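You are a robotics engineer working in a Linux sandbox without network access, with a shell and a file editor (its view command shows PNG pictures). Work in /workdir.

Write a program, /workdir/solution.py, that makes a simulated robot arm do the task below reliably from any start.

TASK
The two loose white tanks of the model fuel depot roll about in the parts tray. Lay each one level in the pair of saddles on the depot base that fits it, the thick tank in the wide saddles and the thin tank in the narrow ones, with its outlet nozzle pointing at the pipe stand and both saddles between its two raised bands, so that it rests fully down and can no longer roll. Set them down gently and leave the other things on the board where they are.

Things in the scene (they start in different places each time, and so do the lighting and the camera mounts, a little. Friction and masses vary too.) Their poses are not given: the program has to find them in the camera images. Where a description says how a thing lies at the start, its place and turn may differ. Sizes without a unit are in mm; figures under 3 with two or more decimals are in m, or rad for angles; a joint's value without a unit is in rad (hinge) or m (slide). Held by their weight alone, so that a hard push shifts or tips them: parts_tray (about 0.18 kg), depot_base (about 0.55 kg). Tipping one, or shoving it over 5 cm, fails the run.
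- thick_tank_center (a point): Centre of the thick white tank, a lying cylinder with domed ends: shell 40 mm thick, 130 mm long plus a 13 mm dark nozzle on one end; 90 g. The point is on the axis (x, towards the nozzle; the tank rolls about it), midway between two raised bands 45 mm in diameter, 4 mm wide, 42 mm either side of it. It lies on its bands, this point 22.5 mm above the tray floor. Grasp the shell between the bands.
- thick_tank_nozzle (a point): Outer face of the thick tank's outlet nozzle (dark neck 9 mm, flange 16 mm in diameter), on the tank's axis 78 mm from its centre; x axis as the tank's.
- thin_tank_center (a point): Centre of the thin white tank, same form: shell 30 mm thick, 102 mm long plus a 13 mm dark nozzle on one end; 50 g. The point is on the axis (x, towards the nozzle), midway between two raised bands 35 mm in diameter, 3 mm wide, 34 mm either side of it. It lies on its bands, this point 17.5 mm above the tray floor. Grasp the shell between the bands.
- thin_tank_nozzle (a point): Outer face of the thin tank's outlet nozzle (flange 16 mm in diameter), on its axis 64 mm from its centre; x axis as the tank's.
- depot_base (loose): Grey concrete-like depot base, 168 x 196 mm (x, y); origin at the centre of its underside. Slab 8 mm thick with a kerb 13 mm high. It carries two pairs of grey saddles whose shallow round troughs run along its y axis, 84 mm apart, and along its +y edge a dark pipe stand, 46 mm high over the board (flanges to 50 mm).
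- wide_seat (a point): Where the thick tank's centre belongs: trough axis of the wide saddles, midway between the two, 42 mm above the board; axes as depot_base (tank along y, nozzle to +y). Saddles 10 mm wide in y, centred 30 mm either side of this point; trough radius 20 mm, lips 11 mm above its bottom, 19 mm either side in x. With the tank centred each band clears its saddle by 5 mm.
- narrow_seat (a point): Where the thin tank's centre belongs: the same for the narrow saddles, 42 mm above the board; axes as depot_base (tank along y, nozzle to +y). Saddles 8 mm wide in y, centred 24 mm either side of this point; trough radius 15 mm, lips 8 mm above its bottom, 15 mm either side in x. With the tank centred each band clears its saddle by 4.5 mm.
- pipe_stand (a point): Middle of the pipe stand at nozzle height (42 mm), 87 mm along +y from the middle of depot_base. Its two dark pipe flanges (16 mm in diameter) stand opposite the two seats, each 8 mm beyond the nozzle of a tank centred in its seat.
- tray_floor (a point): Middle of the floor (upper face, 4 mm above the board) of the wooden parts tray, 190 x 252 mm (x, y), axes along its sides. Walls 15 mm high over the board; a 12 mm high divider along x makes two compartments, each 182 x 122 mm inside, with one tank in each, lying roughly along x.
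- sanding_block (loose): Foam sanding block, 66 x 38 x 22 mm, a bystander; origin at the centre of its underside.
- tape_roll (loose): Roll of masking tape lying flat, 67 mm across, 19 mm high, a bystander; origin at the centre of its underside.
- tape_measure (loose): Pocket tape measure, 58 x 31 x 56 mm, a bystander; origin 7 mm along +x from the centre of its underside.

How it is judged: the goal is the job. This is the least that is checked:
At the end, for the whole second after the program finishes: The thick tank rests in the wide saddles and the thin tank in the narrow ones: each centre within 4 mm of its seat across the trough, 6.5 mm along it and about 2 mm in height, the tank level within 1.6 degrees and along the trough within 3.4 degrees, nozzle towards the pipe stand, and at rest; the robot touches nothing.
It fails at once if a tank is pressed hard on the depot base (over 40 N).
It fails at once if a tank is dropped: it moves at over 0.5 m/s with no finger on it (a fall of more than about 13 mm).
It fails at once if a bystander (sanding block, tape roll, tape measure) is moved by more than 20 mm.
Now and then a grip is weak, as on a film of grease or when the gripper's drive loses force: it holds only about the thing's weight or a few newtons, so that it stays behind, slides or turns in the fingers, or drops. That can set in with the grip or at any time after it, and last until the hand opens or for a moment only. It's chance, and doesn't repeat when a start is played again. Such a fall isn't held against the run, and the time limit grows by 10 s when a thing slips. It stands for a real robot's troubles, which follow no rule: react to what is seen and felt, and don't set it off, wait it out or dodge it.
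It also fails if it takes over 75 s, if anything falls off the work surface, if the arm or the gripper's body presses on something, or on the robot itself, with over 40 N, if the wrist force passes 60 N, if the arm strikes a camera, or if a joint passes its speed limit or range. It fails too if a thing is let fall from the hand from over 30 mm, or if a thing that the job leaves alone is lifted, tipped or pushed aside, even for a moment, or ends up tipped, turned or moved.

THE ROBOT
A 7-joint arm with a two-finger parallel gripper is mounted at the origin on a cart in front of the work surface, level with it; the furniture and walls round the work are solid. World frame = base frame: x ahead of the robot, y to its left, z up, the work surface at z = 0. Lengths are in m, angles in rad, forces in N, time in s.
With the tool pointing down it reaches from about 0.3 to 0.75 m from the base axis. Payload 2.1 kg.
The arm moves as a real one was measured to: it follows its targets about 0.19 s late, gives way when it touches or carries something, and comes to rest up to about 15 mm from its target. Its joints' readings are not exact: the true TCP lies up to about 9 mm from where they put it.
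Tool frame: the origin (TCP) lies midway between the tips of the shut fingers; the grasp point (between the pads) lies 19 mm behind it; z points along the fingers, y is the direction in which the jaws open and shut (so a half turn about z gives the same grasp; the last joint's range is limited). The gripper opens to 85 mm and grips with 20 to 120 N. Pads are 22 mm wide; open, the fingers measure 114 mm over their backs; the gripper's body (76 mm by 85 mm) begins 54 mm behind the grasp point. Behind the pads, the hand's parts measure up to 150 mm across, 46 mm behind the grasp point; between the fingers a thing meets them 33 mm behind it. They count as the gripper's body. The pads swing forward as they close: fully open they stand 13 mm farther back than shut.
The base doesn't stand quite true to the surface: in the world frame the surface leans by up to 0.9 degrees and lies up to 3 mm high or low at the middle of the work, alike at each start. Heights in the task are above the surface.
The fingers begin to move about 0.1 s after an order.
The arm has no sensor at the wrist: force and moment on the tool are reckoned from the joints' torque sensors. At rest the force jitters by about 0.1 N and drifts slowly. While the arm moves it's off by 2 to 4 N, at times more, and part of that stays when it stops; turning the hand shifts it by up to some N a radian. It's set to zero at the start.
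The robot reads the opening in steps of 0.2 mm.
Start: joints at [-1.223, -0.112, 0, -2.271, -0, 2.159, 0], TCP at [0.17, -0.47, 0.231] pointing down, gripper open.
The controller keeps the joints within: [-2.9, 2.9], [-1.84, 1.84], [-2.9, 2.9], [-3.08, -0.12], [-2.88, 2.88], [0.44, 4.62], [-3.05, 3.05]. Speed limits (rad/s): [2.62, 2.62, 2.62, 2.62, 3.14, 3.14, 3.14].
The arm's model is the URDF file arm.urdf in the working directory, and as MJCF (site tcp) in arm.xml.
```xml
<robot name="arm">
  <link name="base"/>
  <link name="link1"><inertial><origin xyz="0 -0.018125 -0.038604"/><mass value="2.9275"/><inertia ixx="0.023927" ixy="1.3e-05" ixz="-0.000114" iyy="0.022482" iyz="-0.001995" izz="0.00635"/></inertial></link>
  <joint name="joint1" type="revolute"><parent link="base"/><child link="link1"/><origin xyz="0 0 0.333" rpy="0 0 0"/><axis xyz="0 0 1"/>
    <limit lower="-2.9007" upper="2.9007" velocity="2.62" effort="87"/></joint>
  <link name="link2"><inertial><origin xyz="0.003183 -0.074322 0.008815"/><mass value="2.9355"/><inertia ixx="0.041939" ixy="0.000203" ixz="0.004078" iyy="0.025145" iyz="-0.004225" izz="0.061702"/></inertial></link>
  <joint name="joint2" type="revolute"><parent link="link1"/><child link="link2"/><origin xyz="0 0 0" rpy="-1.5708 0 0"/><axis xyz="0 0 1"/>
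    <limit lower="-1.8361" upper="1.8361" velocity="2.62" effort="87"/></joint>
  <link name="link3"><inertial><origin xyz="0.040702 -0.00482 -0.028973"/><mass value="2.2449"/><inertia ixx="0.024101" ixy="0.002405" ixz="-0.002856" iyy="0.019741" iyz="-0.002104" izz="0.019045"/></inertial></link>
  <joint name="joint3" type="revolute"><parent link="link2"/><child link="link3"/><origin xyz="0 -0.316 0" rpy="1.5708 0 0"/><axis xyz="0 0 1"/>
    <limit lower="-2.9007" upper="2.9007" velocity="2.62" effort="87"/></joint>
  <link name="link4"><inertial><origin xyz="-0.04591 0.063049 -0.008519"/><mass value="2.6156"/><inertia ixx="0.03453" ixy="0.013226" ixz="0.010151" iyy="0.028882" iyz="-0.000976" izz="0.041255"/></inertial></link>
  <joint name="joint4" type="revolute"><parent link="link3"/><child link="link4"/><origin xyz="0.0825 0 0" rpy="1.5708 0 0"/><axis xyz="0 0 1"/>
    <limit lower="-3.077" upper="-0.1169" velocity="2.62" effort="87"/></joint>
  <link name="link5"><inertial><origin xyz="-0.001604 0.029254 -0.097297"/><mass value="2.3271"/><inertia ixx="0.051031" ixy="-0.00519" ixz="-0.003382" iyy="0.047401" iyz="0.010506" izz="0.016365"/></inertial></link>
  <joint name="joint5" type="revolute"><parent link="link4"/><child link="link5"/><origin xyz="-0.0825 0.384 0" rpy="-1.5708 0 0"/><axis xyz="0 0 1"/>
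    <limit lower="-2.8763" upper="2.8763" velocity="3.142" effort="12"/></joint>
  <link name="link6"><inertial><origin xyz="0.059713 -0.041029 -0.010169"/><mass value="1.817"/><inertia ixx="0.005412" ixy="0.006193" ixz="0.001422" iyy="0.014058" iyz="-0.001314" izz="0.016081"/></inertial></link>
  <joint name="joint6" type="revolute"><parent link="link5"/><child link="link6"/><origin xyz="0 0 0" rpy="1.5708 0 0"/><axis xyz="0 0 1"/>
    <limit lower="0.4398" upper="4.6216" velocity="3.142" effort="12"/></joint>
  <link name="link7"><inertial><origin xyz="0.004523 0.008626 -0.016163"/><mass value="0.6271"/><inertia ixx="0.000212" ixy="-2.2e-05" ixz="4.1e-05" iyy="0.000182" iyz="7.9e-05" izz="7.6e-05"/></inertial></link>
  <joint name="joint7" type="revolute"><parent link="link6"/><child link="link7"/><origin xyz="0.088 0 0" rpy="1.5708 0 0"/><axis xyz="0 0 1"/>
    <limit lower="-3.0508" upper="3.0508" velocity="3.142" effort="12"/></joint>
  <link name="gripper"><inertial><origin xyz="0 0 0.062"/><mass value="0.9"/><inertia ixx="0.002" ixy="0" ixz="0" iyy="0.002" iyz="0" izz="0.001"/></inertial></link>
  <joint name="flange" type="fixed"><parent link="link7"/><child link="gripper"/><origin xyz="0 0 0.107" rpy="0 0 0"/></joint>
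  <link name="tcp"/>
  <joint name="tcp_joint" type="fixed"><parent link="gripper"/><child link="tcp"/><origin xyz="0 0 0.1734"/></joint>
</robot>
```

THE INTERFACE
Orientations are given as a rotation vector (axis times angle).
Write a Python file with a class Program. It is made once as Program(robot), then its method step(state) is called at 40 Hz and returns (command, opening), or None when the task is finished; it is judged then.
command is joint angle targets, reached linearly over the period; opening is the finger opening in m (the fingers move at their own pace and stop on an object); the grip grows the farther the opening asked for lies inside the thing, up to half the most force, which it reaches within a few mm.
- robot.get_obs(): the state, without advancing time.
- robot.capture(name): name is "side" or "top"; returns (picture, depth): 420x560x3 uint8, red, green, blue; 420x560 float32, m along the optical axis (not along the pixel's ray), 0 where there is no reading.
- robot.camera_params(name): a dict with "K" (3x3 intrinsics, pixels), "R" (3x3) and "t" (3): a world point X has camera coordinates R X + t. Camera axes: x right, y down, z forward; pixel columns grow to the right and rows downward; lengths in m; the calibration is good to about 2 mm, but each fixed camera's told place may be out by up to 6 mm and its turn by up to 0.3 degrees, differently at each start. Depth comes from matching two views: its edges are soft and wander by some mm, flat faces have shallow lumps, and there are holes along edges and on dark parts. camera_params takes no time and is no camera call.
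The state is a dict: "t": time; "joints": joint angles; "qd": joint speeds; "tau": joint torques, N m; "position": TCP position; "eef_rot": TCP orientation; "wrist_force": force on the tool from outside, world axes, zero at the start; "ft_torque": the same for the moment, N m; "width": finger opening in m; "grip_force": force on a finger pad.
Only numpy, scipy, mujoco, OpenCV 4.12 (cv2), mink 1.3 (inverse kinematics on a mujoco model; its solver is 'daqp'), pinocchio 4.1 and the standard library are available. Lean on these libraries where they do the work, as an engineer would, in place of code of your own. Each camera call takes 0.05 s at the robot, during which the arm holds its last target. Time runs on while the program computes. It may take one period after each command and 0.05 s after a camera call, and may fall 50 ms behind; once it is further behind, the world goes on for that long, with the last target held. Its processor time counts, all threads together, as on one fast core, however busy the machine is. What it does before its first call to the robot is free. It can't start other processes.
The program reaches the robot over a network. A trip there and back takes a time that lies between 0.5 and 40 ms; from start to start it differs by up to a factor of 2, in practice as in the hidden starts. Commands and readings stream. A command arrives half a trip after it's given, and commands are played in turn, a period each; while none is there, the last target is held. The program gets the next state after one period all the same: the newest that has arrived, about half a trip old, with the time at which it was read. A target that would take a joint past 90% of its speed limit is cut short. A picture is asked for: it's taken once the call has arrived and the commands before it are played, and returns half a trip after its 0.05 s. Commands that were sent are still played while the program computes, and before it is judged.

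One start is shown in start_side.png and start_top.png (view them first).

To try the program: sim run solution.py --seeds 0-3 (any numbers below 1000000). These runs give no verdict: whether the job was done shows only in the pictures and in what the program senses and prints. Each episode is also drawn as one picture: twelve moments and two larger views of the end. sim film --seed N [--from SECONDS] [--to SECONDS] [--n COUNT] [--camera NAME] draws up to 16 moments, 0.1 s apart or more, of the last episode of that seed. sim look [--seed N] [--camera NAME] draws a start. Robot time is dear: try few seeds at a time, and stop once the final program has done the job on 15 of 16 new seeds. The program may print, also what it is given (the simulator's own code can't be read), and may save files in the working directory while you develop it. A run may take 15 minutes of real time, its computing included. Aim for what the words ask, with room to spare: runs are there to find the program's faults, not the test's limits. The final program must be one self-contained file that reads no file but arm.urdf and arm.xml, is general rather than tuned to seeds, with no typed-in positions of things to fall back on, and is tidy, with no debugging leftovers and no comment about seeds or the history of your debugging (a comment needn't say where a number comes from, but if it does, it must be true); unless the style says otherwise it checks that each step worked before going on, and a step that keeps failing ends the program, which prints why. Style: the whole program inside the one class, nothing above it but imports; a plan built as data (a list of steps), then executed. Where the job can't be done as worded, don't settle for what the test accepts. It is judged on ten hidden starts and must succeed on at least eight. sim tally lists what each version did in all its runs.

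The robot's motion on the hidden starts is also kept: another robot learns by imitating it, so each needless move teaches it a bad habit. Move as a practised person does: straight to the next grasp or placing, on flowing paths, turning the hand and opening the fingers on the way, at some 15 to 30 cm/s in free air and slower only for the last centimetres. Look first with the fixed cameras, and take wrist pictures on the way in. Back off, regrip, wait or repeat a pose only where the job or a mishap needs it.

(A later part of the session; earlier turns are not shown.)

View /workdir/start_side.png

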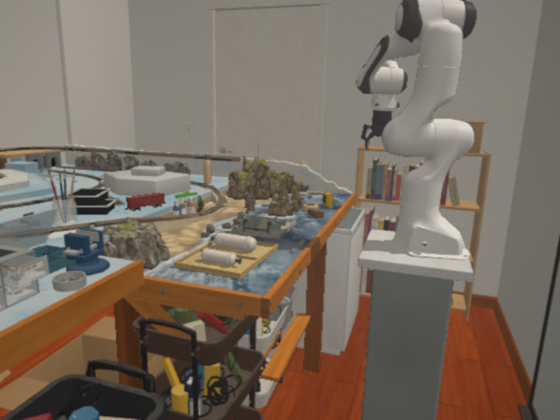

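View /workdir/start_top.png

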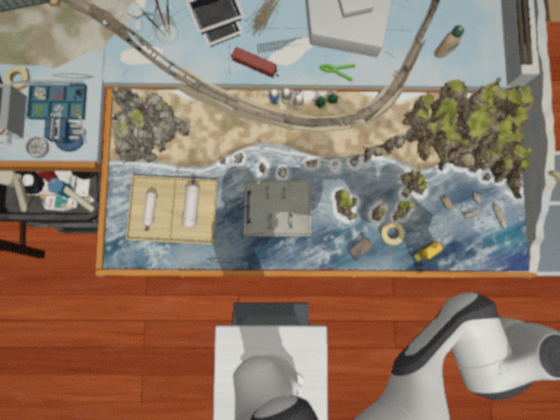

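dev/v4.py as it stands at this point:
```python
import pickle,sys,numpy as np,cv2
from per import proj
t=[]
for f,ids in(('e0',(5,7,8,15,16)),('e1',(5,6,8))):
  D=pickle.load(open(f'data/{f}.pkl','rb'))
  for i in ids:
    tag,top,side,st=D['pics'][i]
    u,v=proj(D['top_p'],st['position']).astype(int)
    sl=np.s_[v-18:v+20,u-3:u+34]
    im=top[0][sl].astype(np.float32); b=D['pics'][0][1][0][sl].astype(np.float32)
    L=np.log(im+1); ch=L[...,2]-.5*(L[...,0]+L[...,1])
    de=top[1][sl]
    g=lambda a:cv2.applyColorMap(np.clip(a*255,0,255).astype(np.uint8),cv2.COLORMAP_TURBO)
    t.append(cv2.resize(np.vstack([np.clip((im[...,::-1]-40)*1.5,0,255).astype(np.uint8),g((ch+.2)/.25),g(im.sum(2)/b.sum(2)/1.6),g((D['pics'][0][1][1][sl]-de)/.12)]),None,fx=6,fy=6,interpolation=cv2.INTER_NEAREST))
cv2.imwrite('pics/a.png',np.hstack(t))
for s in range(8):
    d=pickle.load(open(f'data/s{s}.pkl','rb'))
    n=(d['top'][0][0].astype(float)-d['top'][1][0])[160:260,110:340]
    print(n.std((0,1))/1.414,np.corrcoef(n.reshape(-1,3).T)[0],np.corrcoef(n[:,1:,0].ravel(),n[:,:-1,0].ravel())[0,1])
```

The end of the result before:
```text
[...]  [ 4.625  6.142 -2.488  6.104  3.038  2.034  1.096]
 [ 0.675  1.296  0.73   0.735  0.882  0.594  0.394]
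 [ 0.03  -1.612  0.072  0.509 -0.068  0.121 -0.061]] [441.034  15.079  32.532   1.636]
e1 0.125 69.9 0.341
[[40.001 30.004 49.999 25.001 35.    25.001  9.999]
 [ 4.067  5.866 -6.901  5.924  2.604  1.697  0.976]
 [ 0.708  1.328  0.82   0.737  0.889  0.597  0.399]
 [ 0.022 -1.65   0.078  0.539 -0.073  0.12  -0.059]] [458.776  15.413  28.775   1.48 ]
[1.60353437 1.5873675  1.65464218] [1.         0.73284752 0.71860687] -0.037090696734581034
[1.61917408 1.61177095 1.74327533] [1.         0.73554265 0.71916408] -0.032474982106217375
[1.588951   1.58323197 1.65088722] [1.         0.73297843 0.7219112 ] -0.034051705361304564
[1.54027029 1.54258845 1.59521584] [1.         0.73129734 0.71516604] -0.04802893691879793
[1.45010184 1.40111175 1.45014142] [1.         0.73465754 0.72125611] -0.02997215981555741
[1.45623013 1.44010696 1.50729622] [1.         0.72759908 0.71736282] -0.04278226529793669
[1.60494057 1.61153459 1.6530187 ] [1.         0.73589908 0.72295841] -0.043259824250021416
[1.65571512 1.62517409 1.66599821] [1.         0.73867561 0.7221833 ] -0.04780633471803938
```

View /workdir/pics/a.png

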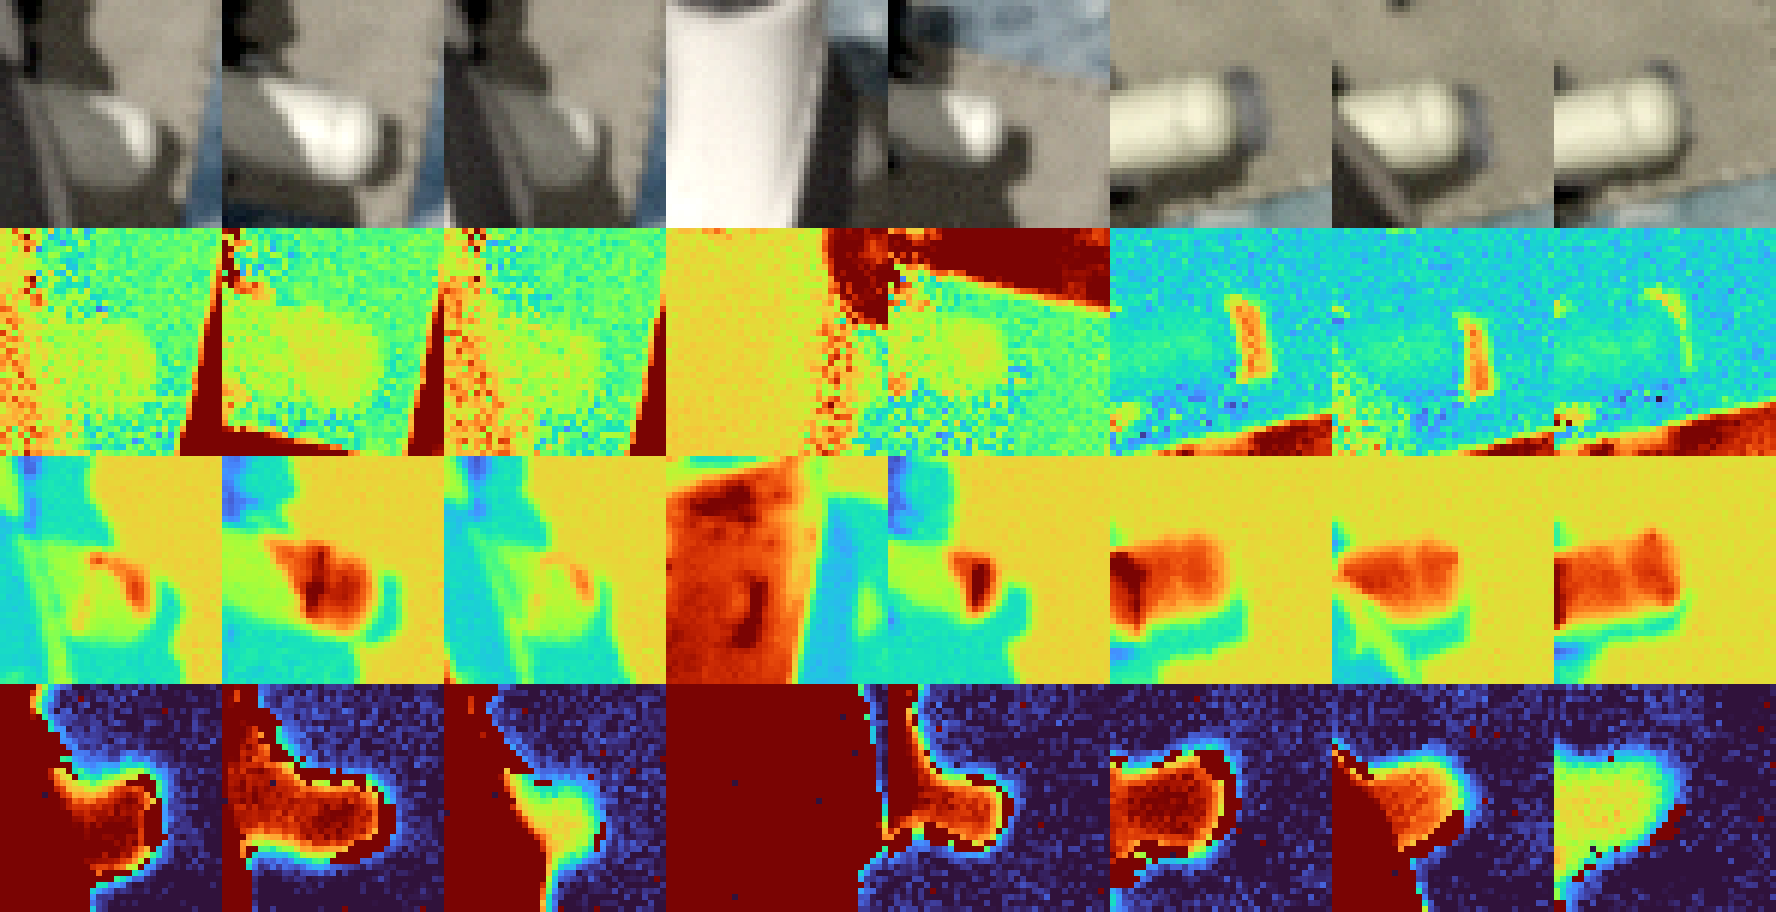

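```bash
cd /workdir; cat > dev/arm.py <<'E'
import pickle,numpy as np,mujoco
from scipy.optimize import least_squares
np.set_printoptions(precision=3,suppress=True,linewidth=200)
Kq=np.array([40,30,50,25,35,25,10.])
class Arm:
    def __init__(s,x,q,dt=.004):
        s.m=m=mujoco.MjModel.from_xml_path('/workdir/arm.xml'); m.opt.gravity[:]=0; m.opt.timestep=dt; s.d=mujoco.MjData(m); s.d.qpos[:]=q
        m.dof_damping[:]=x[:7]; m.dof_frictionloss[:]=x[7:14]; s.b=x[14:21]; s.kx=np.repeat(x[21:23],3); s.kd=np.repeat(x[23:25],3); s.delay=x[25]; s.fz=x[26]
        m.dof_solimp[:,:2]=.995; m.dof_solref[:,0]=.01
        s.j=np.zeros((6,7)); mujoco.mj_forward(m,s.d); s.ext=0
    def step(s,c):
        m,d,j=s.m,s.d,s.j
        mujoco.mj_jac(m,d,j[:3],j[3:],d.xpos[8],7); e=c-d.qpos
        w=s.kx*(j@e)-s.kd*(j@d.qvel); w[2]+=s.fz+s.ext
        d.qfrc_applied[:]=Kq*e+j.T@w-s.b; mujoco.mj_step(m,d)
def replay(x,L):
    t=np.array([l['t'] for l in L]); q=np.array([l['joints'] for l in L]); c=np.array([l['cmd'] for l in L])
    tt=np.r_[t,(t[1:]-.025)[np.diff(t)>.03]]; cc=np.r_[c,c[:-1][np.diff(t)>.03]]; o=tt.argsort()
    a=Arm(x,q[0]); T=np.arange(t[0],t[-1],.004); C=np.array([np.interp(T-a.delay,tt[o],cc[o,k]) for k in range(7)]).T; Q=[]
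    for ci in C: Q.append(a.d.qpos.copy()); a.step(ci)
    Q=np.array(Q); return np.array([np.interp(t,T,Q[:,k]) for k in range(7)]).T-q
if __name__=='__main__':
  import sys
  L=pickle.load(open(f'data/{sys.argv[1]}.pkl','rb'))['log'][1:]
  L=[l for l in L if l['t']<L[0]['t']+20.5]
  x0=np.r_[5.8,7,6,6,4,2.7,1.3,.65,1.1,.65,.7,.84,.55,.36,0,-1.4,0,.4,0,.1,-.05,400,15,37,2,.085,0]
  sc=np.maximum(abs(x0),.3); sc[25]=.1; sc[26]=2
  r=least_squares(lambda u:replay(x0+(u-1)*sc,L).ravel()*1000,np.ones(27),diff_step=.01,max_nfev=14,loss='soft_l1')
  x=x0+(r.x-1)*sc; print(x[:21].reshape(3,7),x[21:],r.fun.reshape(-1,7).std(0)); np.save(f'data/x_{sys.argv[1]}.npy',x)
E
export OMP_NUM_THREADS=1; python dev/arm.py e0 & python dev/arm.py e1; wait
python - <<'E'
import pickle,numpy as np
np.set_printoptions(precision=2,suppress=True,linewidth=200)
for f in('e0','e1'):
  D=pickle.load(open(f'data/{f}.pkl','rb')); t1=[p[3]['t'] for p in D['pics'] if p[0]=='hover'][0]
  for l in [l for l in D['log'] if t1<l['t']<t1+4.2][::4]: print('%.2f'%l['t'],l['pd']*1000,l['position']*1000,l['wrist_force'],l['ft_torque'],l['width'],round(l['grip_force']))
E
```

```text
[[ 5.623  7.935  5.979  5.646  3.719  2.702  1.315]
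 [ 0.679  1.128  0.606  0.837  0.913  0.593  0.384]
 [ 0.012 -1.59   0.039  0.352 -0.032  0.102 -0.062]] [415.63   14.378  38.664   1.92    0.089  -0.246] [0.377 1.692 0.317 1.531 0.795 1.504 0.554]
[[ 5.615  7.53   6.057  6.026  3.65   2.401  1.319]
 [ 0.72   1.141  0.657  0.815  0.937  0.619  0.376]
 [ 0.03  -0.991  0.112 -0.007 -0.033  0.051 -0.072]] [411.309  14.679  37.3     1.92    0.091  -1.059] [0.479 2.695 0.328 1.32  0.965 1.04  0.496]
21.70 [432.3  -36.21  60.4 ] [434.08 -35.36  60.15] [-5.08 -7.8  -0.57] [-0.95  0.85  0.33] 0.037449 63
21.80 [432.3  -36.21  58.8 ] [434.42 -35.11  60.24] [-4.9  -7.63 -0.45] [-0.92  0.84  0.32] 0.037449 63
21.90 [432.3  -36.21  57.2 ] [434.14 -35.13  59.8 ] [-4.87 -7.7  -0.3 ] [-0.95  0.83  0.33] 0.037449 63
22.00 [432.3  -36.21  55.6 ] [433.56 -35.26  58.83] [-4.94 -7.58 -0.1 ] [-0.92  0.85  0.31] 0.037449 63
22.10 [432.3  -36.21  54.  ] [432.92 -35.3   57.49] [-4.85 -7.62  0.08] [-0.91  0.84  0.32] 0.037449 63
22.20 [432.3  -36.21  52.4 ] [432.59 -35.19  55.98] [-4.68 -7.57 -0.19] [-0.92  0.81  0.32] 0.037449 63
22.30 [432.3  -36.21  50.8 ] [432.47 -34.9   54.36] [-4.69 -7.46  0.  ] [-0.91  0.82  0.33] 0.037449 63
22.40 [432.3  -36.21  49.2 ] [432.38 -34.69  52.7 ] [-4.79 -7.27  0.1 ] [-0.87  0.82  0.31] 0.037449 63
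22.50 [432.3  -36.21  47.6 ] [432.33 -34.46  51.06] [-4.54 -7.4  -0.  ] [-0.9   0.79  0.33] 0.037449 63
22.60 [432.3  -36.21  46.  ] [432.23 -34.18  49.42] [-4.66 -7.55  0.02] [-0.93  0.79  0.34] 0.037449 63
22.70 [432.3  -36.21  44.4 ] [432.16 -33.94  47.81] [-4.49 -7.74 -0.33] [-0.95  0.75  0.33] 0.037449 63
22.80 [432.3  -36.21  42.8 ] [432.12 -33.66  46.24] [-4.29 -7.44 -0.26] [-0.91  0.74  0.33] 0.037449 63
22.90 [432.3  -36.21  41.2 ] [432.05 -33.42  44.63] [-4.17 -7.45  0.47] [-0.99  0.69  0.36] 0.037449 63
23.00 [432.3  -36.21  39.6 ] [432.93 -33.3   43.73] [-4.13 -8.07  0.84] [-1.09  0.72  0.4 ] 0.037449 64
23.10 [432.3  -36.21  38.  ] [433.64 -33.2   42.86] [-3.94 -8.39  1.26] [-1.24  0.66  0.45] 0.037449 64
23.20 [432.3  -36.21  36.4 ] [434.34 -33.07  41.98] [-4.17 -8.23  1.39] [-1.23  0.67  0.47] 0.037449 64
23.30 [432.3  -36.21  34.8 ] [435.08 -33.01  41.1 ] [-3.88 -8.12  1.68] [-1.24  0.64  0.47] 0.037449 64
23.40 [432.3  -36.21  33.2 ] [435.8  -33.09  40.15] [-3.74 -8.2   1.97] [-1.28  0.6   0.48] 0.037449 64
23.50 [432.3  -36.21  31.6 ] [436.1  -33.08  39.38] [-4.95 -6.48  5.05] [-1.13  1.02  0.29] 0.037449 64
23.60 [432.3  -36.21  30.  ] [436.18 -33.17  39.36] [-5.35 -6.25  5.33] [-1.07  1.14  0.25] 0.037449 64
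23.70 [432.3  -36.21  28.8 ] [436.28 -33.18  39.19] [-5.97 -5.79  6.84] [-1.04  1.32  0.19] 0.037449 64
23.80 [432.3  -36.21  28.8 ] [436.28 -33.07  38.91] [-6.19 -5.72  7.72] [-1.14  1.42  0.17] 0.037449 64
23.90 [432.3  -36.21  28.8 ] [436.3  -33.04  38.88] [-6.31 -5.73  7.64] [-1.15  1.45  0.15] 0.037449 64
24.00 [432.3  -36.21  28.8 ] [436.32 -33.04  38.87] [-6.4  -5.8   7.53] [-1.14  1.45  0.15] 0.037449 64
24.10 [432.3  -36.21  28.8 ] [436.33 -33.04  38.88] [-6.25 -5.88  7.46] [-1.15  1.42  0.17] 0.037449 64
24.20 [432.3  -36.21  28.8 ] [436.33 -33.02  38.87] [-6.19 -5.81  7.49] [-1.14  1.42  0.16] 0.037449 64
24.40 [432.3  -36.21  28.8 ] [436.33 -33.03  38.88] [-6.23 -5.84  7.45] [-1.15  1.43  0.17] 0.037449 64
24.50 [432.3  -36.21  28.8 ] [435.77 -33.02  37.13] [-5.15 -7.9   1.03] [-1.03  0.89  0.34] 0.050808000000000006 0
24.60 [432.3  -36.21  28.8 ] [434.44 -32.64  33.53] [-4.81 -7.27  0.96] [-0.93  0.86  0.32] 0.058035 0
24.70 [432.3  -36.21  28.8 ] [433.4  -32.37  30.76] [-5.32 -7.29  0.86] [-0.96  0.92  0.33] 0.058035 0
24.80 [432.3  -36.21  28.8 ] [432.97 -32.17  29.5 ] [-5.41 -7.04  1.05] [-0.94  0.95  0.3 ] 0.058035 0
24.90 [432.3  -36.21  28.82] [432.94 -32.2   29.33] [-5.42 -7.33  1.16] [-0.95  0.94  0.33] 0.058035 0
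25.00 [432.3  -36.21  30.73] [433.13 -32.2   29.43] [-5.38 -7.34  1.09] [-0.97  0.94  0.32] 0.058035 0
25.10 [432.3  -36.21  38.28] [433.42 -32.16  29.57] [-5.54 -7.42  0.91] [-0.97  0.96  0.3 ] 0.058035 0
25.20 [432.3  -36.21  52.53] [434.31 -32.15  30.02] [-5.83 -7.3   0.36] [-0.95  0.98  0.3 ] 0.058035 0
25.30 [432.3  -36.21  72.18] [437.06 -32.22  32.49] [-5.97 -7.26 -0.49] [-0.91  1.    0.31] 0.058035 0
25.40 [432.3  -36.21  94.42] [439.74 -33.53  40.42] [-4.82 -7.97 -1.04] [-1.03  0.79  0.34] 0.058035 0
25.50 [432.3  -36.21 115.78] [442.17 -34.86  55.79] [-5.11 -8.02 -0.32] [-1.04  0.92  0.35] 0.058035 0
25.60 [432.3  -36.21 133.01] [444.8  -35.36  77.45] [-4.26 -8.77 -0.14] [-1.15  0.77  0.38] 0.058035 0
25.70 [432.3  -36.21 143.94] [446.52 -35.19 101.38] [-4.72 -8.86  1.46] [-1.22  0.85  0.39] 0.058035 0
25.80 [432.3  -36.21 148.35] [446.84 -34.68 122.92] [-4.89 -8.29  1.8 ] [-1.14  0.87  0.35] 0.058035 0
21.69 [400.16 336.03  60.4 ] [400.3  336.19  58.98] [-3.09  5.82 -2.16] [0.56 0.27 0.26] 0.037887000000000004 61
21.79 [400.16 336.03  58.8 ] [400.11 336.45  59.  ] [-2.85  5.89 -2.28] [0.57 0.26 0.26] 0.037887000000000004 61
21.89 [400.16 336.03  57.2 ] [400.06 336.57  58.97] [-2.97  5.77 -2.18] [0.56 0.27 0.27] 0.037887000000000004 61
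21.99 [400.16 336.03  55.6 ] [399.97 336.48  58.63] [-3.04  5.74 -2.26] [0.55 0.27 0.28] 0.037887000000000004 61
22.09 [400.16 336.03  54.  ] [399.71 336.21  58.07] [-2.93  5.87 -2.17] [0.57 0.28 0.26] 0.037887000000000004 61
22.19 [400.16 336.03  52.4 ] [399.29 335.93  57.37] [-3.01  5.93 -2.16] [0.57 0.28 0.27] 0.037887000000000004 61
22.29 [400.16 336.03  50.8 ] [398.85 335.59  56.6 ] [-2.93  5.79 -1.94] [0.56 0.26 0.28] 0.037887000000000004 61
22.39 [400.16 336.03  49.2 ] [398.45 335.33  55.94] [-2.87  5.99 -1.85] [0.59 0.26 0.28] 0.037887000000000004 61
22.49 [400.16 336.03  47.6 ] [398.02 335.08  55.23] [-3.    5.93 -1.69] [0.59 0.27 0.27] 0.037887000000000004 61
22.59 [400.16 336.03  46.  ] [397.69 334.89  54.39] [-3.17  6.16 -1.43] [0.62 0.26 0.29] 0.037887000000000004 61
22.69 [400.16 336.03  44.4 ] [397.47 334.8   53.2 ] [-3.11  6.17 -1.5 ] [0.6  0.26 0.29] 0.037887000000000004 61
22.79 [400.16 336.03  42.8 ] [397.28 334.81  51.73] [-2.98  6.19 -1.39] [0.62 0.27 0.27] 0.037887000000000004 61
22.89 [400.16 336.03  41.2 ] [397.19 334.8   50.07] [-2.86  6.54 -1.33] [0.66 0.26 0.27] 0.037887000000000004 61
22.99 [400.16 336.03  39.6 ] [397.08 335.02  48.38] [-3.1   6.56 -1.11] [0.67 0.26 0.28] 0.037887000000000004 61
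23.09 [400.16 336.03  38.  ] [397.11 335.2   47.3 ] [-2.94  6.82  1.7 ] [0.4  0.11 0.34] 0.037887000000000004 61
23.19 [400.16 336.03  36.4 ] [397.54 335.24  47.25] [-3.09  6.93  1.01] [0.49 0.17 0.35] 0.037887000000000004 61
23.29 [400.16 336.03  34.8 ] [397.77 335.39  47.  ] [-2.71  6.73  2.08] [0.36 0.1  0.36] 0.037887000000000004 61
23.39 [400.16 336.03  33.2 ] [398.13 335.46  46.77] [-3.15  6.55  3.28] [0.24 0.19 0.4 ] 0.037887000000000004 61
23.49 [400.16 336.03  31.6 ] [398.16 335.46  46.71] [-3.14  6.34  3.85] [0.16 0.17 0.4 ] 0.037887000000000004 61
23.59 [400.16 336.03  30.4 ] [398.2  335.54  46.67] [-3.27  6.22  4.89] [0.02 0.2  0.4 ] 0.037887000000000004 61
23.69 [400.16 336.03  30.4 ] [398.22 335.55  46.57] [-3.3   6.07  5.65] [-0.07  0.25  0.44] 0.037887000000000004 61
23.79 [400.16 336.03  30.4 ] [398.27 335.49  46.58] [-3.4   6.08  5.67] [-0.07  0.24  0.44] 0.037887000000000004 61
23.89 [400.16 336.03  30.4 ] [398.25 335.52  46.56] [-3.32  6.04  5.65] [-0.06  0.24  0.44] 0.037887000000000004 61
23.99 [400.16 336.03  30.4 ] [398.28 335.52  46.57] [-3.38  6.05  5.56] [-0.07  0.25  0.43] 0.037887000000000004 61
24.09 [400.16 336.03  30.4 ] [398.24 335.57  46.58] [-3.3   6.09  5.65] [-0.06  0.25  0.43] 0.037887000000000004 61
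24.29 [400.16 336.03  30.4 ] [398.25 335.53  46.58] [-3.4   5.99  5.62] [-0.06  0.24  0.44] 0.037887000000000004 61
24.39 [400.16 336.03  30.4 ] [398.02 335.8   44.41] [-2.94  7.14 -0.29] [0.64 0.12 0.34] 0.051027 0
24.49 [400.16 336.03  30.4 ] [397.25 335.61  40.48] [-3.13  7.12 -0.43] [0.58 0.25 0.3 ] 0.058035 0
24.59 [400.16 336.03  30.4 ] [396.7  335.38  37.68] [-2.45  7.06 -0.2 ] [0.58 0.09 0.3 ] 0.058035 0
24.69 [400.16 336.03  30.4 ] [396.77 335.45  36.93] [-2.7   7.19 -0.16] [0.6  0.18 0.31] 0.058035 0
24.79 [400.16 336.03  30.42] [396.75 335.46  36.92] [-2.79  7.15 -0.02] [0.59 0.2  0.29] 0.058035 0
24.89 [400.16 336.03  32.33] [396.76 335.41  36.91] [-2.83  7.06  0.05] [0.6  0.2  0.29] 0.058035 0
24.99 [400.16 336.03  39.88] [396.77 335.42  36.92] [-2.8   7.15 -0.16] [0.6  0.2  0.29] 0.058035 0
25.09 [400.16 336.03  54.13] [396.8  335.48  36.97] [-2.72  7.   -0.29] [0.58 0.21 0.29] 0.058035 0
25.19 [400.16 336.03  73.78] [397.6  336.27  38.99] [-3.18  6.8  -1.24] [0.56 0.26 0.29] 0.058035 0
25.29 [400.16 336.03  96.02] [399.45 337.32  46.85] [-2.87  7.29 -1.82] [0.58 0.26 0.27] 0.058035 0
25.39 [400.16 336.03 117.38] [401.22 337.7   62.42] [-3.71  6.8  -2.41] [0.49 0.3  0.32] 0.058035 0
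25.49 [400.16 336.03 134.61] [402.81 338.33  84.2 ] [-2.99  6.99 -1.93] [0.48 0.27 0.3 ] 0.058035 0
25.59 [400.16 336.03 145.54] [403.91 338.71 108.16] [-2.81  7.23 -0.95] [0.47 0.25 0.29] 0.058035 0
25.69 [400.16 336.03 149.95] [404.05 338.45 129.35] [-2.17  7.52 -0.68] [0.44 0.24 0.24] 0.058035 0
25.79 [400.16 336.02 150.41] [403.43 337.72 144.14] [-2.66  7.01  0.  ] [0.45 0.24 0.27] 0.058035 0
```

```bash
cd /workdir; cat > solution.py <<'E'
"""Lay the two tanks of the model fuel depot in their saddles."""
import cv2
import mink
import mujoco
import numpy as np
from scipy.optimize import least_squares
from scipy.spatial.transform import Rotation


class Program:
    """Things are located in the frame of the top camera ("seen" points). `offset` takes a seen
    point to the arm's readings; it is refined from pictures on the way to each grasp and seat.

    A hand pose is [x, y, z, yaw, tilt]: the TCP, the heading of the tool's x axis, and the
    hand's lean about its jaw axis. Motion is a sum of overlapping smooth strokes in these five.
    """

    PLAN = [("survey",), ("pick", "thick"), ("place", "thick"),
            ("pick", "thin"), ("place", "thin"), ("inspect",)]
    MAX_TRIES = 5

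    # Shell radius and half length, band radius and distance, seat in the depot's frame,
    # saddle distance, and how far off centre along the trough a seated tank may appear.
    TANKS = {
        "thick": dict(radius=.020, half=.065, band=.0225, band_at=.042, dome=.012,
                      seat=(-.042, -.008), saddle_at=.030, play=.0040),
        "thin": dict(radius=.015, half=.051, band=.0175, band_at=.034, dome=.009,
                     seat=(.042, .006), saddle_at=.024, play=.0036),
    }
    DEPOT_HALF = np.array([.084, .098])
    SEAT_HEIGHT, KERB_HEIGHT, TRAY_FLOOR, NOZZLE = .042, .013, .004, .013

    PERIOD, SPEED, TURN_RATE = .025, .29, 1.5
    UP = np.array([0., 0., 1.])

    # The arm's servo, as identified from logged motion.
    JOINT_STIFFNESS = np.array([40., 30., 50., 25., 35., 25., 10.])
    JOINT_DAMPING = np.array([5.6, 7.6, 6., 5.8, 3.7, 2.6, 1.3])
    TOOL_STIFFNESS = np.repeat([410., 14.5], 3)
    TOOL_DAMPING = np.repeat([38., 1.9], 3)
    FRICTION = np.array([.70, 1.13, .63, .82, .92, .60, .38])
    TORQUE_BIAS = np.array([0., -1.5, 0., .35, 0., .1, -.06])
    DELAY = .09
    GAIN, INTEGRAL, CATCH, CREEP, SHARE = 1.0, 2.0, 4.0, .008, .85

    def __init__(self, robot):
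        self.robot = robot
        self.model = mujoco.MjModel.from_xml_path("arm.xml")
        self.data = mujoco.MjData(self.model)
        self.ik = mink.Configuration(self.model)
        self.tcp_task = mink.FrameTask("tcp", "site", position_cost=1., orientation_cost=.3)
        self.elbow_task = mink.PostureTask(self.model, cost=[0, 0, 1e-2, 0, 0, 0, 0])
        self.elbow_task.set_target(np.zeros(7))
        self.limits = [mink.ConfigurationLimit(self.model, min_distance_from_limits=.06)]
        self.cameras = {name: robot.camera_params(name) for name in ("top", "side")}

        self.state = robot.get_obs()
        self.ik.update(self.state["joints"])
        self.origin, self.strokes, self.clock = self.hand_pose(self.state), [], 0.
        self.track = [(self.state["t"], self.ik.q)]
        self.joint_speed, self.bias = np.zeros(7), self.TORQUE_BIAS.copy()
        self.opening, self.yielding = .085, False
        self.script = self.execute(list(self.PLAN))

    def step(self, state):
        self.state = state
        if next(self.script, "finished") == "finished":
            return None
        return self.servo(), self.opening

    # ------------------------------------------------------------------ motion

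    @staticmethod
    def wrap(angle):
        return (angle + np.pi) % (2 * np.pi) - np.pi

    @staticmethod
    def axes(yaw, tilt=0.):
        return Rotation.from_euler("ZY", [yaw, tilt]).as_matrix()

    def tool_axes(self, yaw, tilt):
        return self.axes(yaw, tilt) * [1, -1, -1]

    @staticmethod
    def hand_pose(state):
        tool = Rotation.from_rotvec(state["eef_rot"]).as_matrix()
        return np.r_[state["position"], np.arctan2(tool[0, 1], -tool[1, 1]), -np.arcsin(tool[2, 0])]

    def reference(self, time):
        """Hand pose at a time on the motion clock. A stroke's speed has cosine ramps."""
        pose = self.origin.copy()
        for start, duration, ramp, change in self.strokes:
            t = min(max(time - start, 0.), duration)
            rise, fall = min(t, ramp), max(t - duration + ramp, 0.)
            eased = lambda u: (u - ramp / np.pi * np.sin(np.pi * u / ramp)) / 2
            pose += change * (eased(rise) + t - rise - eased(fall)) / (duration - ramp)
        return pose

    def goal(self):
        return self.reference(np.inf)

    def stroke(self, change, start=None, speed=SPEED, ramp=.4):
        """Add a stroke and return the time at which it ends."""
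        change = np.r_[change, np.zeros(5 - len(change))]
        start = self.clock if start is None else max(start, self.clock)
        cruise = max(np.linalg.norm(change[:3]) / speed, np.abs(change[3:]).max() / self.TURN_RATE)
        duration = max(cruise, ramp) + ramp
        self.strokes.append((start, duration, ramp, change))
        return start + duration

    def servo(self):
        """Joint targets that make the lagging, sticky arm follow the reference."""
        now, joints = self.state["t"], self.state["joints"]
        dt = float(np.clip(now - self.track[-1][0], self.PERIOD, 4 * self.PERIOD))
        self.clock += dt
        pose = self.reference(self.clock)
        self.tcp_task.set_target(mink.SE3.from_rotation_and_translation(
            mink.SO3.from_matrix(self.tool_axes(*pose[3:])), pose[:3]))
        for _ in range(2):
            self.ik.integrate_inplace(mink.solve_ik(
                self.ik, [self.tcp_task, self.elbow_task], 1., "daqp", 1e-5, limits=self.limits), 1.)
        wanted = self.ik.q
        speed = (wanted - self.track[-1][1]) / dt
        acceleration = np.clip((speed - self.joint_speed) / dt, -6., 6.)
        self.joint_speed = speed
        self.track = self.track[-12:] + [(now, wanted)]
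        times, path = map(np.array, zip(*self.track))
        error = np.array([np.interp(now - self.DELAY, times, q) for q in path.T]) - joints

        self.data.qpos[:] = joints
        mujoco.mj_forward(self.model, self.data)
        jacobian, inertial = np.zeros((6, 7)), np.zeros(7)
        mujoco.mj_jacBody(self.model, self.data, jacobian[:3], jacobian[3:], self.model.body("gripper").id)
        mujoco.mj_mulM(self.model, self.data, inertial, acceleration)
        stiffness = np.diag(self.JOINT_STIFFNESS) + jacobian.T * self.TOOL_STIFFNESS @ jacobian
        damping = np.diag(self.JOINT_DAMPING) + jacobian.T * self.TOOL_DAMPING @ jacobian
        if self.yielding:
            error[:] = 0.
        error = np.clip(error, -.02, .02)
        self.bias += self.INTEGRAL * self.PERIOD * stiffness @ np.clip(error, -.004, .004)
        self.bias = np.clip(self.bias, self.TORQUE_BIAS - self.FRICTION, self.TORQUE_BIAS + self.FRICTION)
        friction = self.SHARE * self.FRICTION * np.tanh((speed + self.CATCH * error) / self.CREEP)
        torque = inertial + damping @ speed + friction + self.bias
        command = wanted + self.GAIN * error + np.linalg.solve(stiffness, torque)
        low, high = self.model.jnt_range.T
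        return np.clip(command, low + .02, high - .02)
E
cat > dev/tune.py <<'E'
import sys; sys.path[:0]=['/workdir','/workdir/dev']
import numpy as np,pickle,mujoco,time
from arm import Arm
from solution import Program
from scipy.spatial.transform import Rotation as Ro
from multiprocessing import Pool
class Rob:
    def __init__(s,x): s.a=Arm(x,[-1.223,-.107,0,-2.27,0,2.159,0],.0025); s.t=0; s.T=[-1,0]; s.C=[s.a.d.qpos.copy()]*2
    def camera_params(s,n): return None
    def get_obs(s):
        d=s.a.d; mujoco.mj_kinematics(s.a.m,d)
        return dict(t=s.t,joints=d.qpos+np.random.randn(7)*2e-5,position=d.site_xpos[0].copy(),eef_rot=Ro.from_matrix(d.site_xmat[0].reshape(3,3)).as_rotvec())
    def play(s,c):
        s.T.append(s.t+1e-6); s.C.append(c); T=s.T[-10:]; C=np.array(s.C[-10:])
        for i in range(10):
            s.a.step(np.array([np.interp(s.t-s.a.delay,T,C[:,k]) for k in range(7)])); s.t+=.0025
class P(Program):
    def execute(s,plan):
        s.marks=[]
        def until(t):
            while s.clock<t: yield
        for g,pl in(([.5,.33,.02,.1,.4],[.43,-.03,.035,1.4,.4]),([.48,.2,.02,0,-.3],[.5,.35,.035,-1.6,-.2])):
            d=np.array(g)-s.goal(); d[2]=0; e=s.stroke(d); e=s.stroke([0,0,.07-s.goal()[2]],e-.6,.2); yield from until(e-.2)
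            e=s.stroke([.006,.002,0],ramp=.25); e=s.stroke([0,0,-.05],speed=.08,ramp=.3); yield from until(e+.15); s.marks.append(s.state['position']-s.goal()[:3])
            yield from until(e+.6); s.rob.a.ext=-.9
            e=s.stroke([0,0,.09],ramp=.35); d=np.array(pl)-s.goal(); d[2]=0; e=s.stroke(d,e-.35); e=s.stroke([0,0,-.035],e-.4); yield from until(e-.1)
            e=s.stroke([-.008,.005,0],ramp=.22); s.stroke([0,0,-.06],speed=.03,ramp=.25); yield from until(s.clock+1.3); s.marks.append((s.state['position']-s.goal()[:3])*[1,1,0])
            s.origin=s.reference(s.clock); s.strokes=[]; yield from until(s.clock+.5); s.rob.a.ext=0
            e=s.stroke([0,0,.08]); yield from until(e-.4)
def run(a):
    par,seed=a; r=np.random.RandomState(seed); x=np.load(f'data/x_e{seed%2}.npy'); x[7:14]*=r.uniform(.8,1.25,7); x[25]+=r.choice([0,0,.02,-.01]); x[14:21]+=r.randn(7)*.15*x[7:14]
    rob=Rob(x); p=P(rob); p.rob=rob
    for k,v in zip(('GAIN','INTEGRAL','CATCH','CREEP','SHARE'),par): setattr(p,k,v)
    E=[];C=[];R=[]
    while True:
        st=rob.get_obs(); c=p.step(st)
        if c is None: break
        E.append(st['position']-p.reference(p.clock-.09)[:3]); C.append(c[0]); R.append(p.track[-1][1]); rob.play(c[0])
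    E=np.array(E)*1000; return np.sqrt((np.array(p.marks)**2).sum(1).mean())*1000,np.sqrt((E**2).sum(1).mean()),abs(E).max(),np.abs(np.diff(C,2,axis=0)).mean()*1000,abs(np.diff(C,axis=0)).max()*40
if __name__=='__main__':
  with Pool(4) as pool:
    for par in[(1,2,4,.008,.85),(0,0,0,.008,1),(1,0,4,.008,.85),(2,2,4,.008,.85),(1,4,4,.008,.85),(1,2,4,.02,.85),(1,2,2,.008,1),(1,2,8,.015,.85),(2,4,4,.02,1),(1.5,3,3,.012,.9),(3,4,2,.012,.9)]:
        o=np.array(pool.map(run,[(par,s) for s in range(8)])); print(par,o.mean(0).round(2),o.max(0).round(2))
E
OMP_NUM_THREADS=1 python dev/tune.py
```

```text
(1, 2, 4, 0.008, 0.85) [0.82 2.84 8.43 1.63 3.82] [ 1.16  3.59 10.21  1.69  3.87]
(0, 0, 0, 0.008, 1) [2.35 3.83 8.07 1.52 3.79] [ 2.83  4.92 10.43  1.52  3.79]
(1, 0, 4, 0.008, 0.85) [1.21 2.92 7.96 1.56 3.82] [1.65 3.8  9.59 1.59 3.96]
(2, 2, 4, 0.008, 0.85) [18.57 17.02 29.58  5.24  4.07] [27.17 19.37 33.56  5.76  4.32]
(1, 4, 4, 0.008, 0.85) [1.3  2.99 8.   1.67 3.82] [1.86 3.72 9.8  1.72 3.87]
(1, 2, 4, 0.02, 0.85) [0.88 2.92 8.56 1.39 3.82] [ 1.13  3.72 10.5   1.43  3.88]
(1, 2, 2, 0.008, 1) [0.82 2.81 8.15 1.74 3.81] [1.06 3.62 9.97 1.81 3.86]
(1, 2, 8, 0.015, 0.85) [1.01 2.87 8.22 1.59 3.82] [1.55 3.62 9.97 1.64 3.87]
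(2, 4, 4, 0.02, 1) [15.49 17.1  30.    5.07  4.18] [22.62 19.55 36.23  5.6   4.33]
(1.5, 3, 3, 0.012, 0.9) [ 6.92  8.48 17.05  2.39  3.95] [12.06 12.73 23.85  2.98  4.09]
(3, 4, 2, 0.012, 0.9) [32.68 29.03 49.61 10.15  5.06] [44.29 32.27 60.18 10.46  5.67]
```

```bash
cd /workdir; sed -i 's/for par in\[.*\]:/for par in[(.5,2,3,.012,.95),(.7,2,3,.012,.95),(.5,1,3,.012,.95),(.7,1.5,4,.015,.95),(.7,2,3,.02,1.05),(.3,1.5,4,.012,1)]:/; s/abs(np.diff(C,axis=0)).max()\*40/*abs(np.diff(C,axis=0)).max(0)*40/' dev/tune.py; OMP_NUM_THREADS=1 python dev/tune.py
```

```text
(0.5, 2, 3, 0.012, 0.95) [0.98 2.65 7.08 1.5  0.8  3.41 0.42 1.85 2.92 1.62 3.81] [1.31 3.44 8.58 1.52 0.8  3.66 0.53 1.88 2.96 1.65 3.83]
(0.7, 2, 3, 0.012, 0.95) [0.89 2.61 7.35 1.53 0.81 3.35 0.43 1.87 2.93 1.62 3.81] [1.15 3.41 9.06 1.56 0.81 3.69 0.52 1.91 2.98 1.65 3.84]
(0.5, 1, 3, 0.012, 0.95) [1.   2.68 7.15 1.48 0.8  3.26 0.36 1.83 2.92 1.63 3.8 ] [1.32 3.5  9.14 1.52 0.81 3.57 0.43 1.86 2.96 1.67 3.83]
(0.7, 1.5, 4, 0.015, 0.95) [0.85 2.62 7.32 1.49 0.81 3.25 0.4  1.87 2.93 1.6  3.81] [1.06 3.43 9.18 1.52 0.81 3.63 0.48 1.91 2.98 1.68 3.84]
(0.7, 2, 3, 0.02, 1.05) [1.03 2.64 7.27 1.48 0.81 3.46 0.39 1.98 2.92 1.68 3.81] [1.35 3.41 8.51 1.52 0.81 3.74 0.48 2.03 2.97 1.73 3.84]
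(0.3, 1.5, 4, 0.012, 1) [1.   2.72 7.17 1.56 0.8  3.33 0.44 1.88 2.91 1.72 3.8 ] [1.28 3.6  8.82 1.59 0.8  3.72 0.49 1.9  2.94 1.82 3.81]
```

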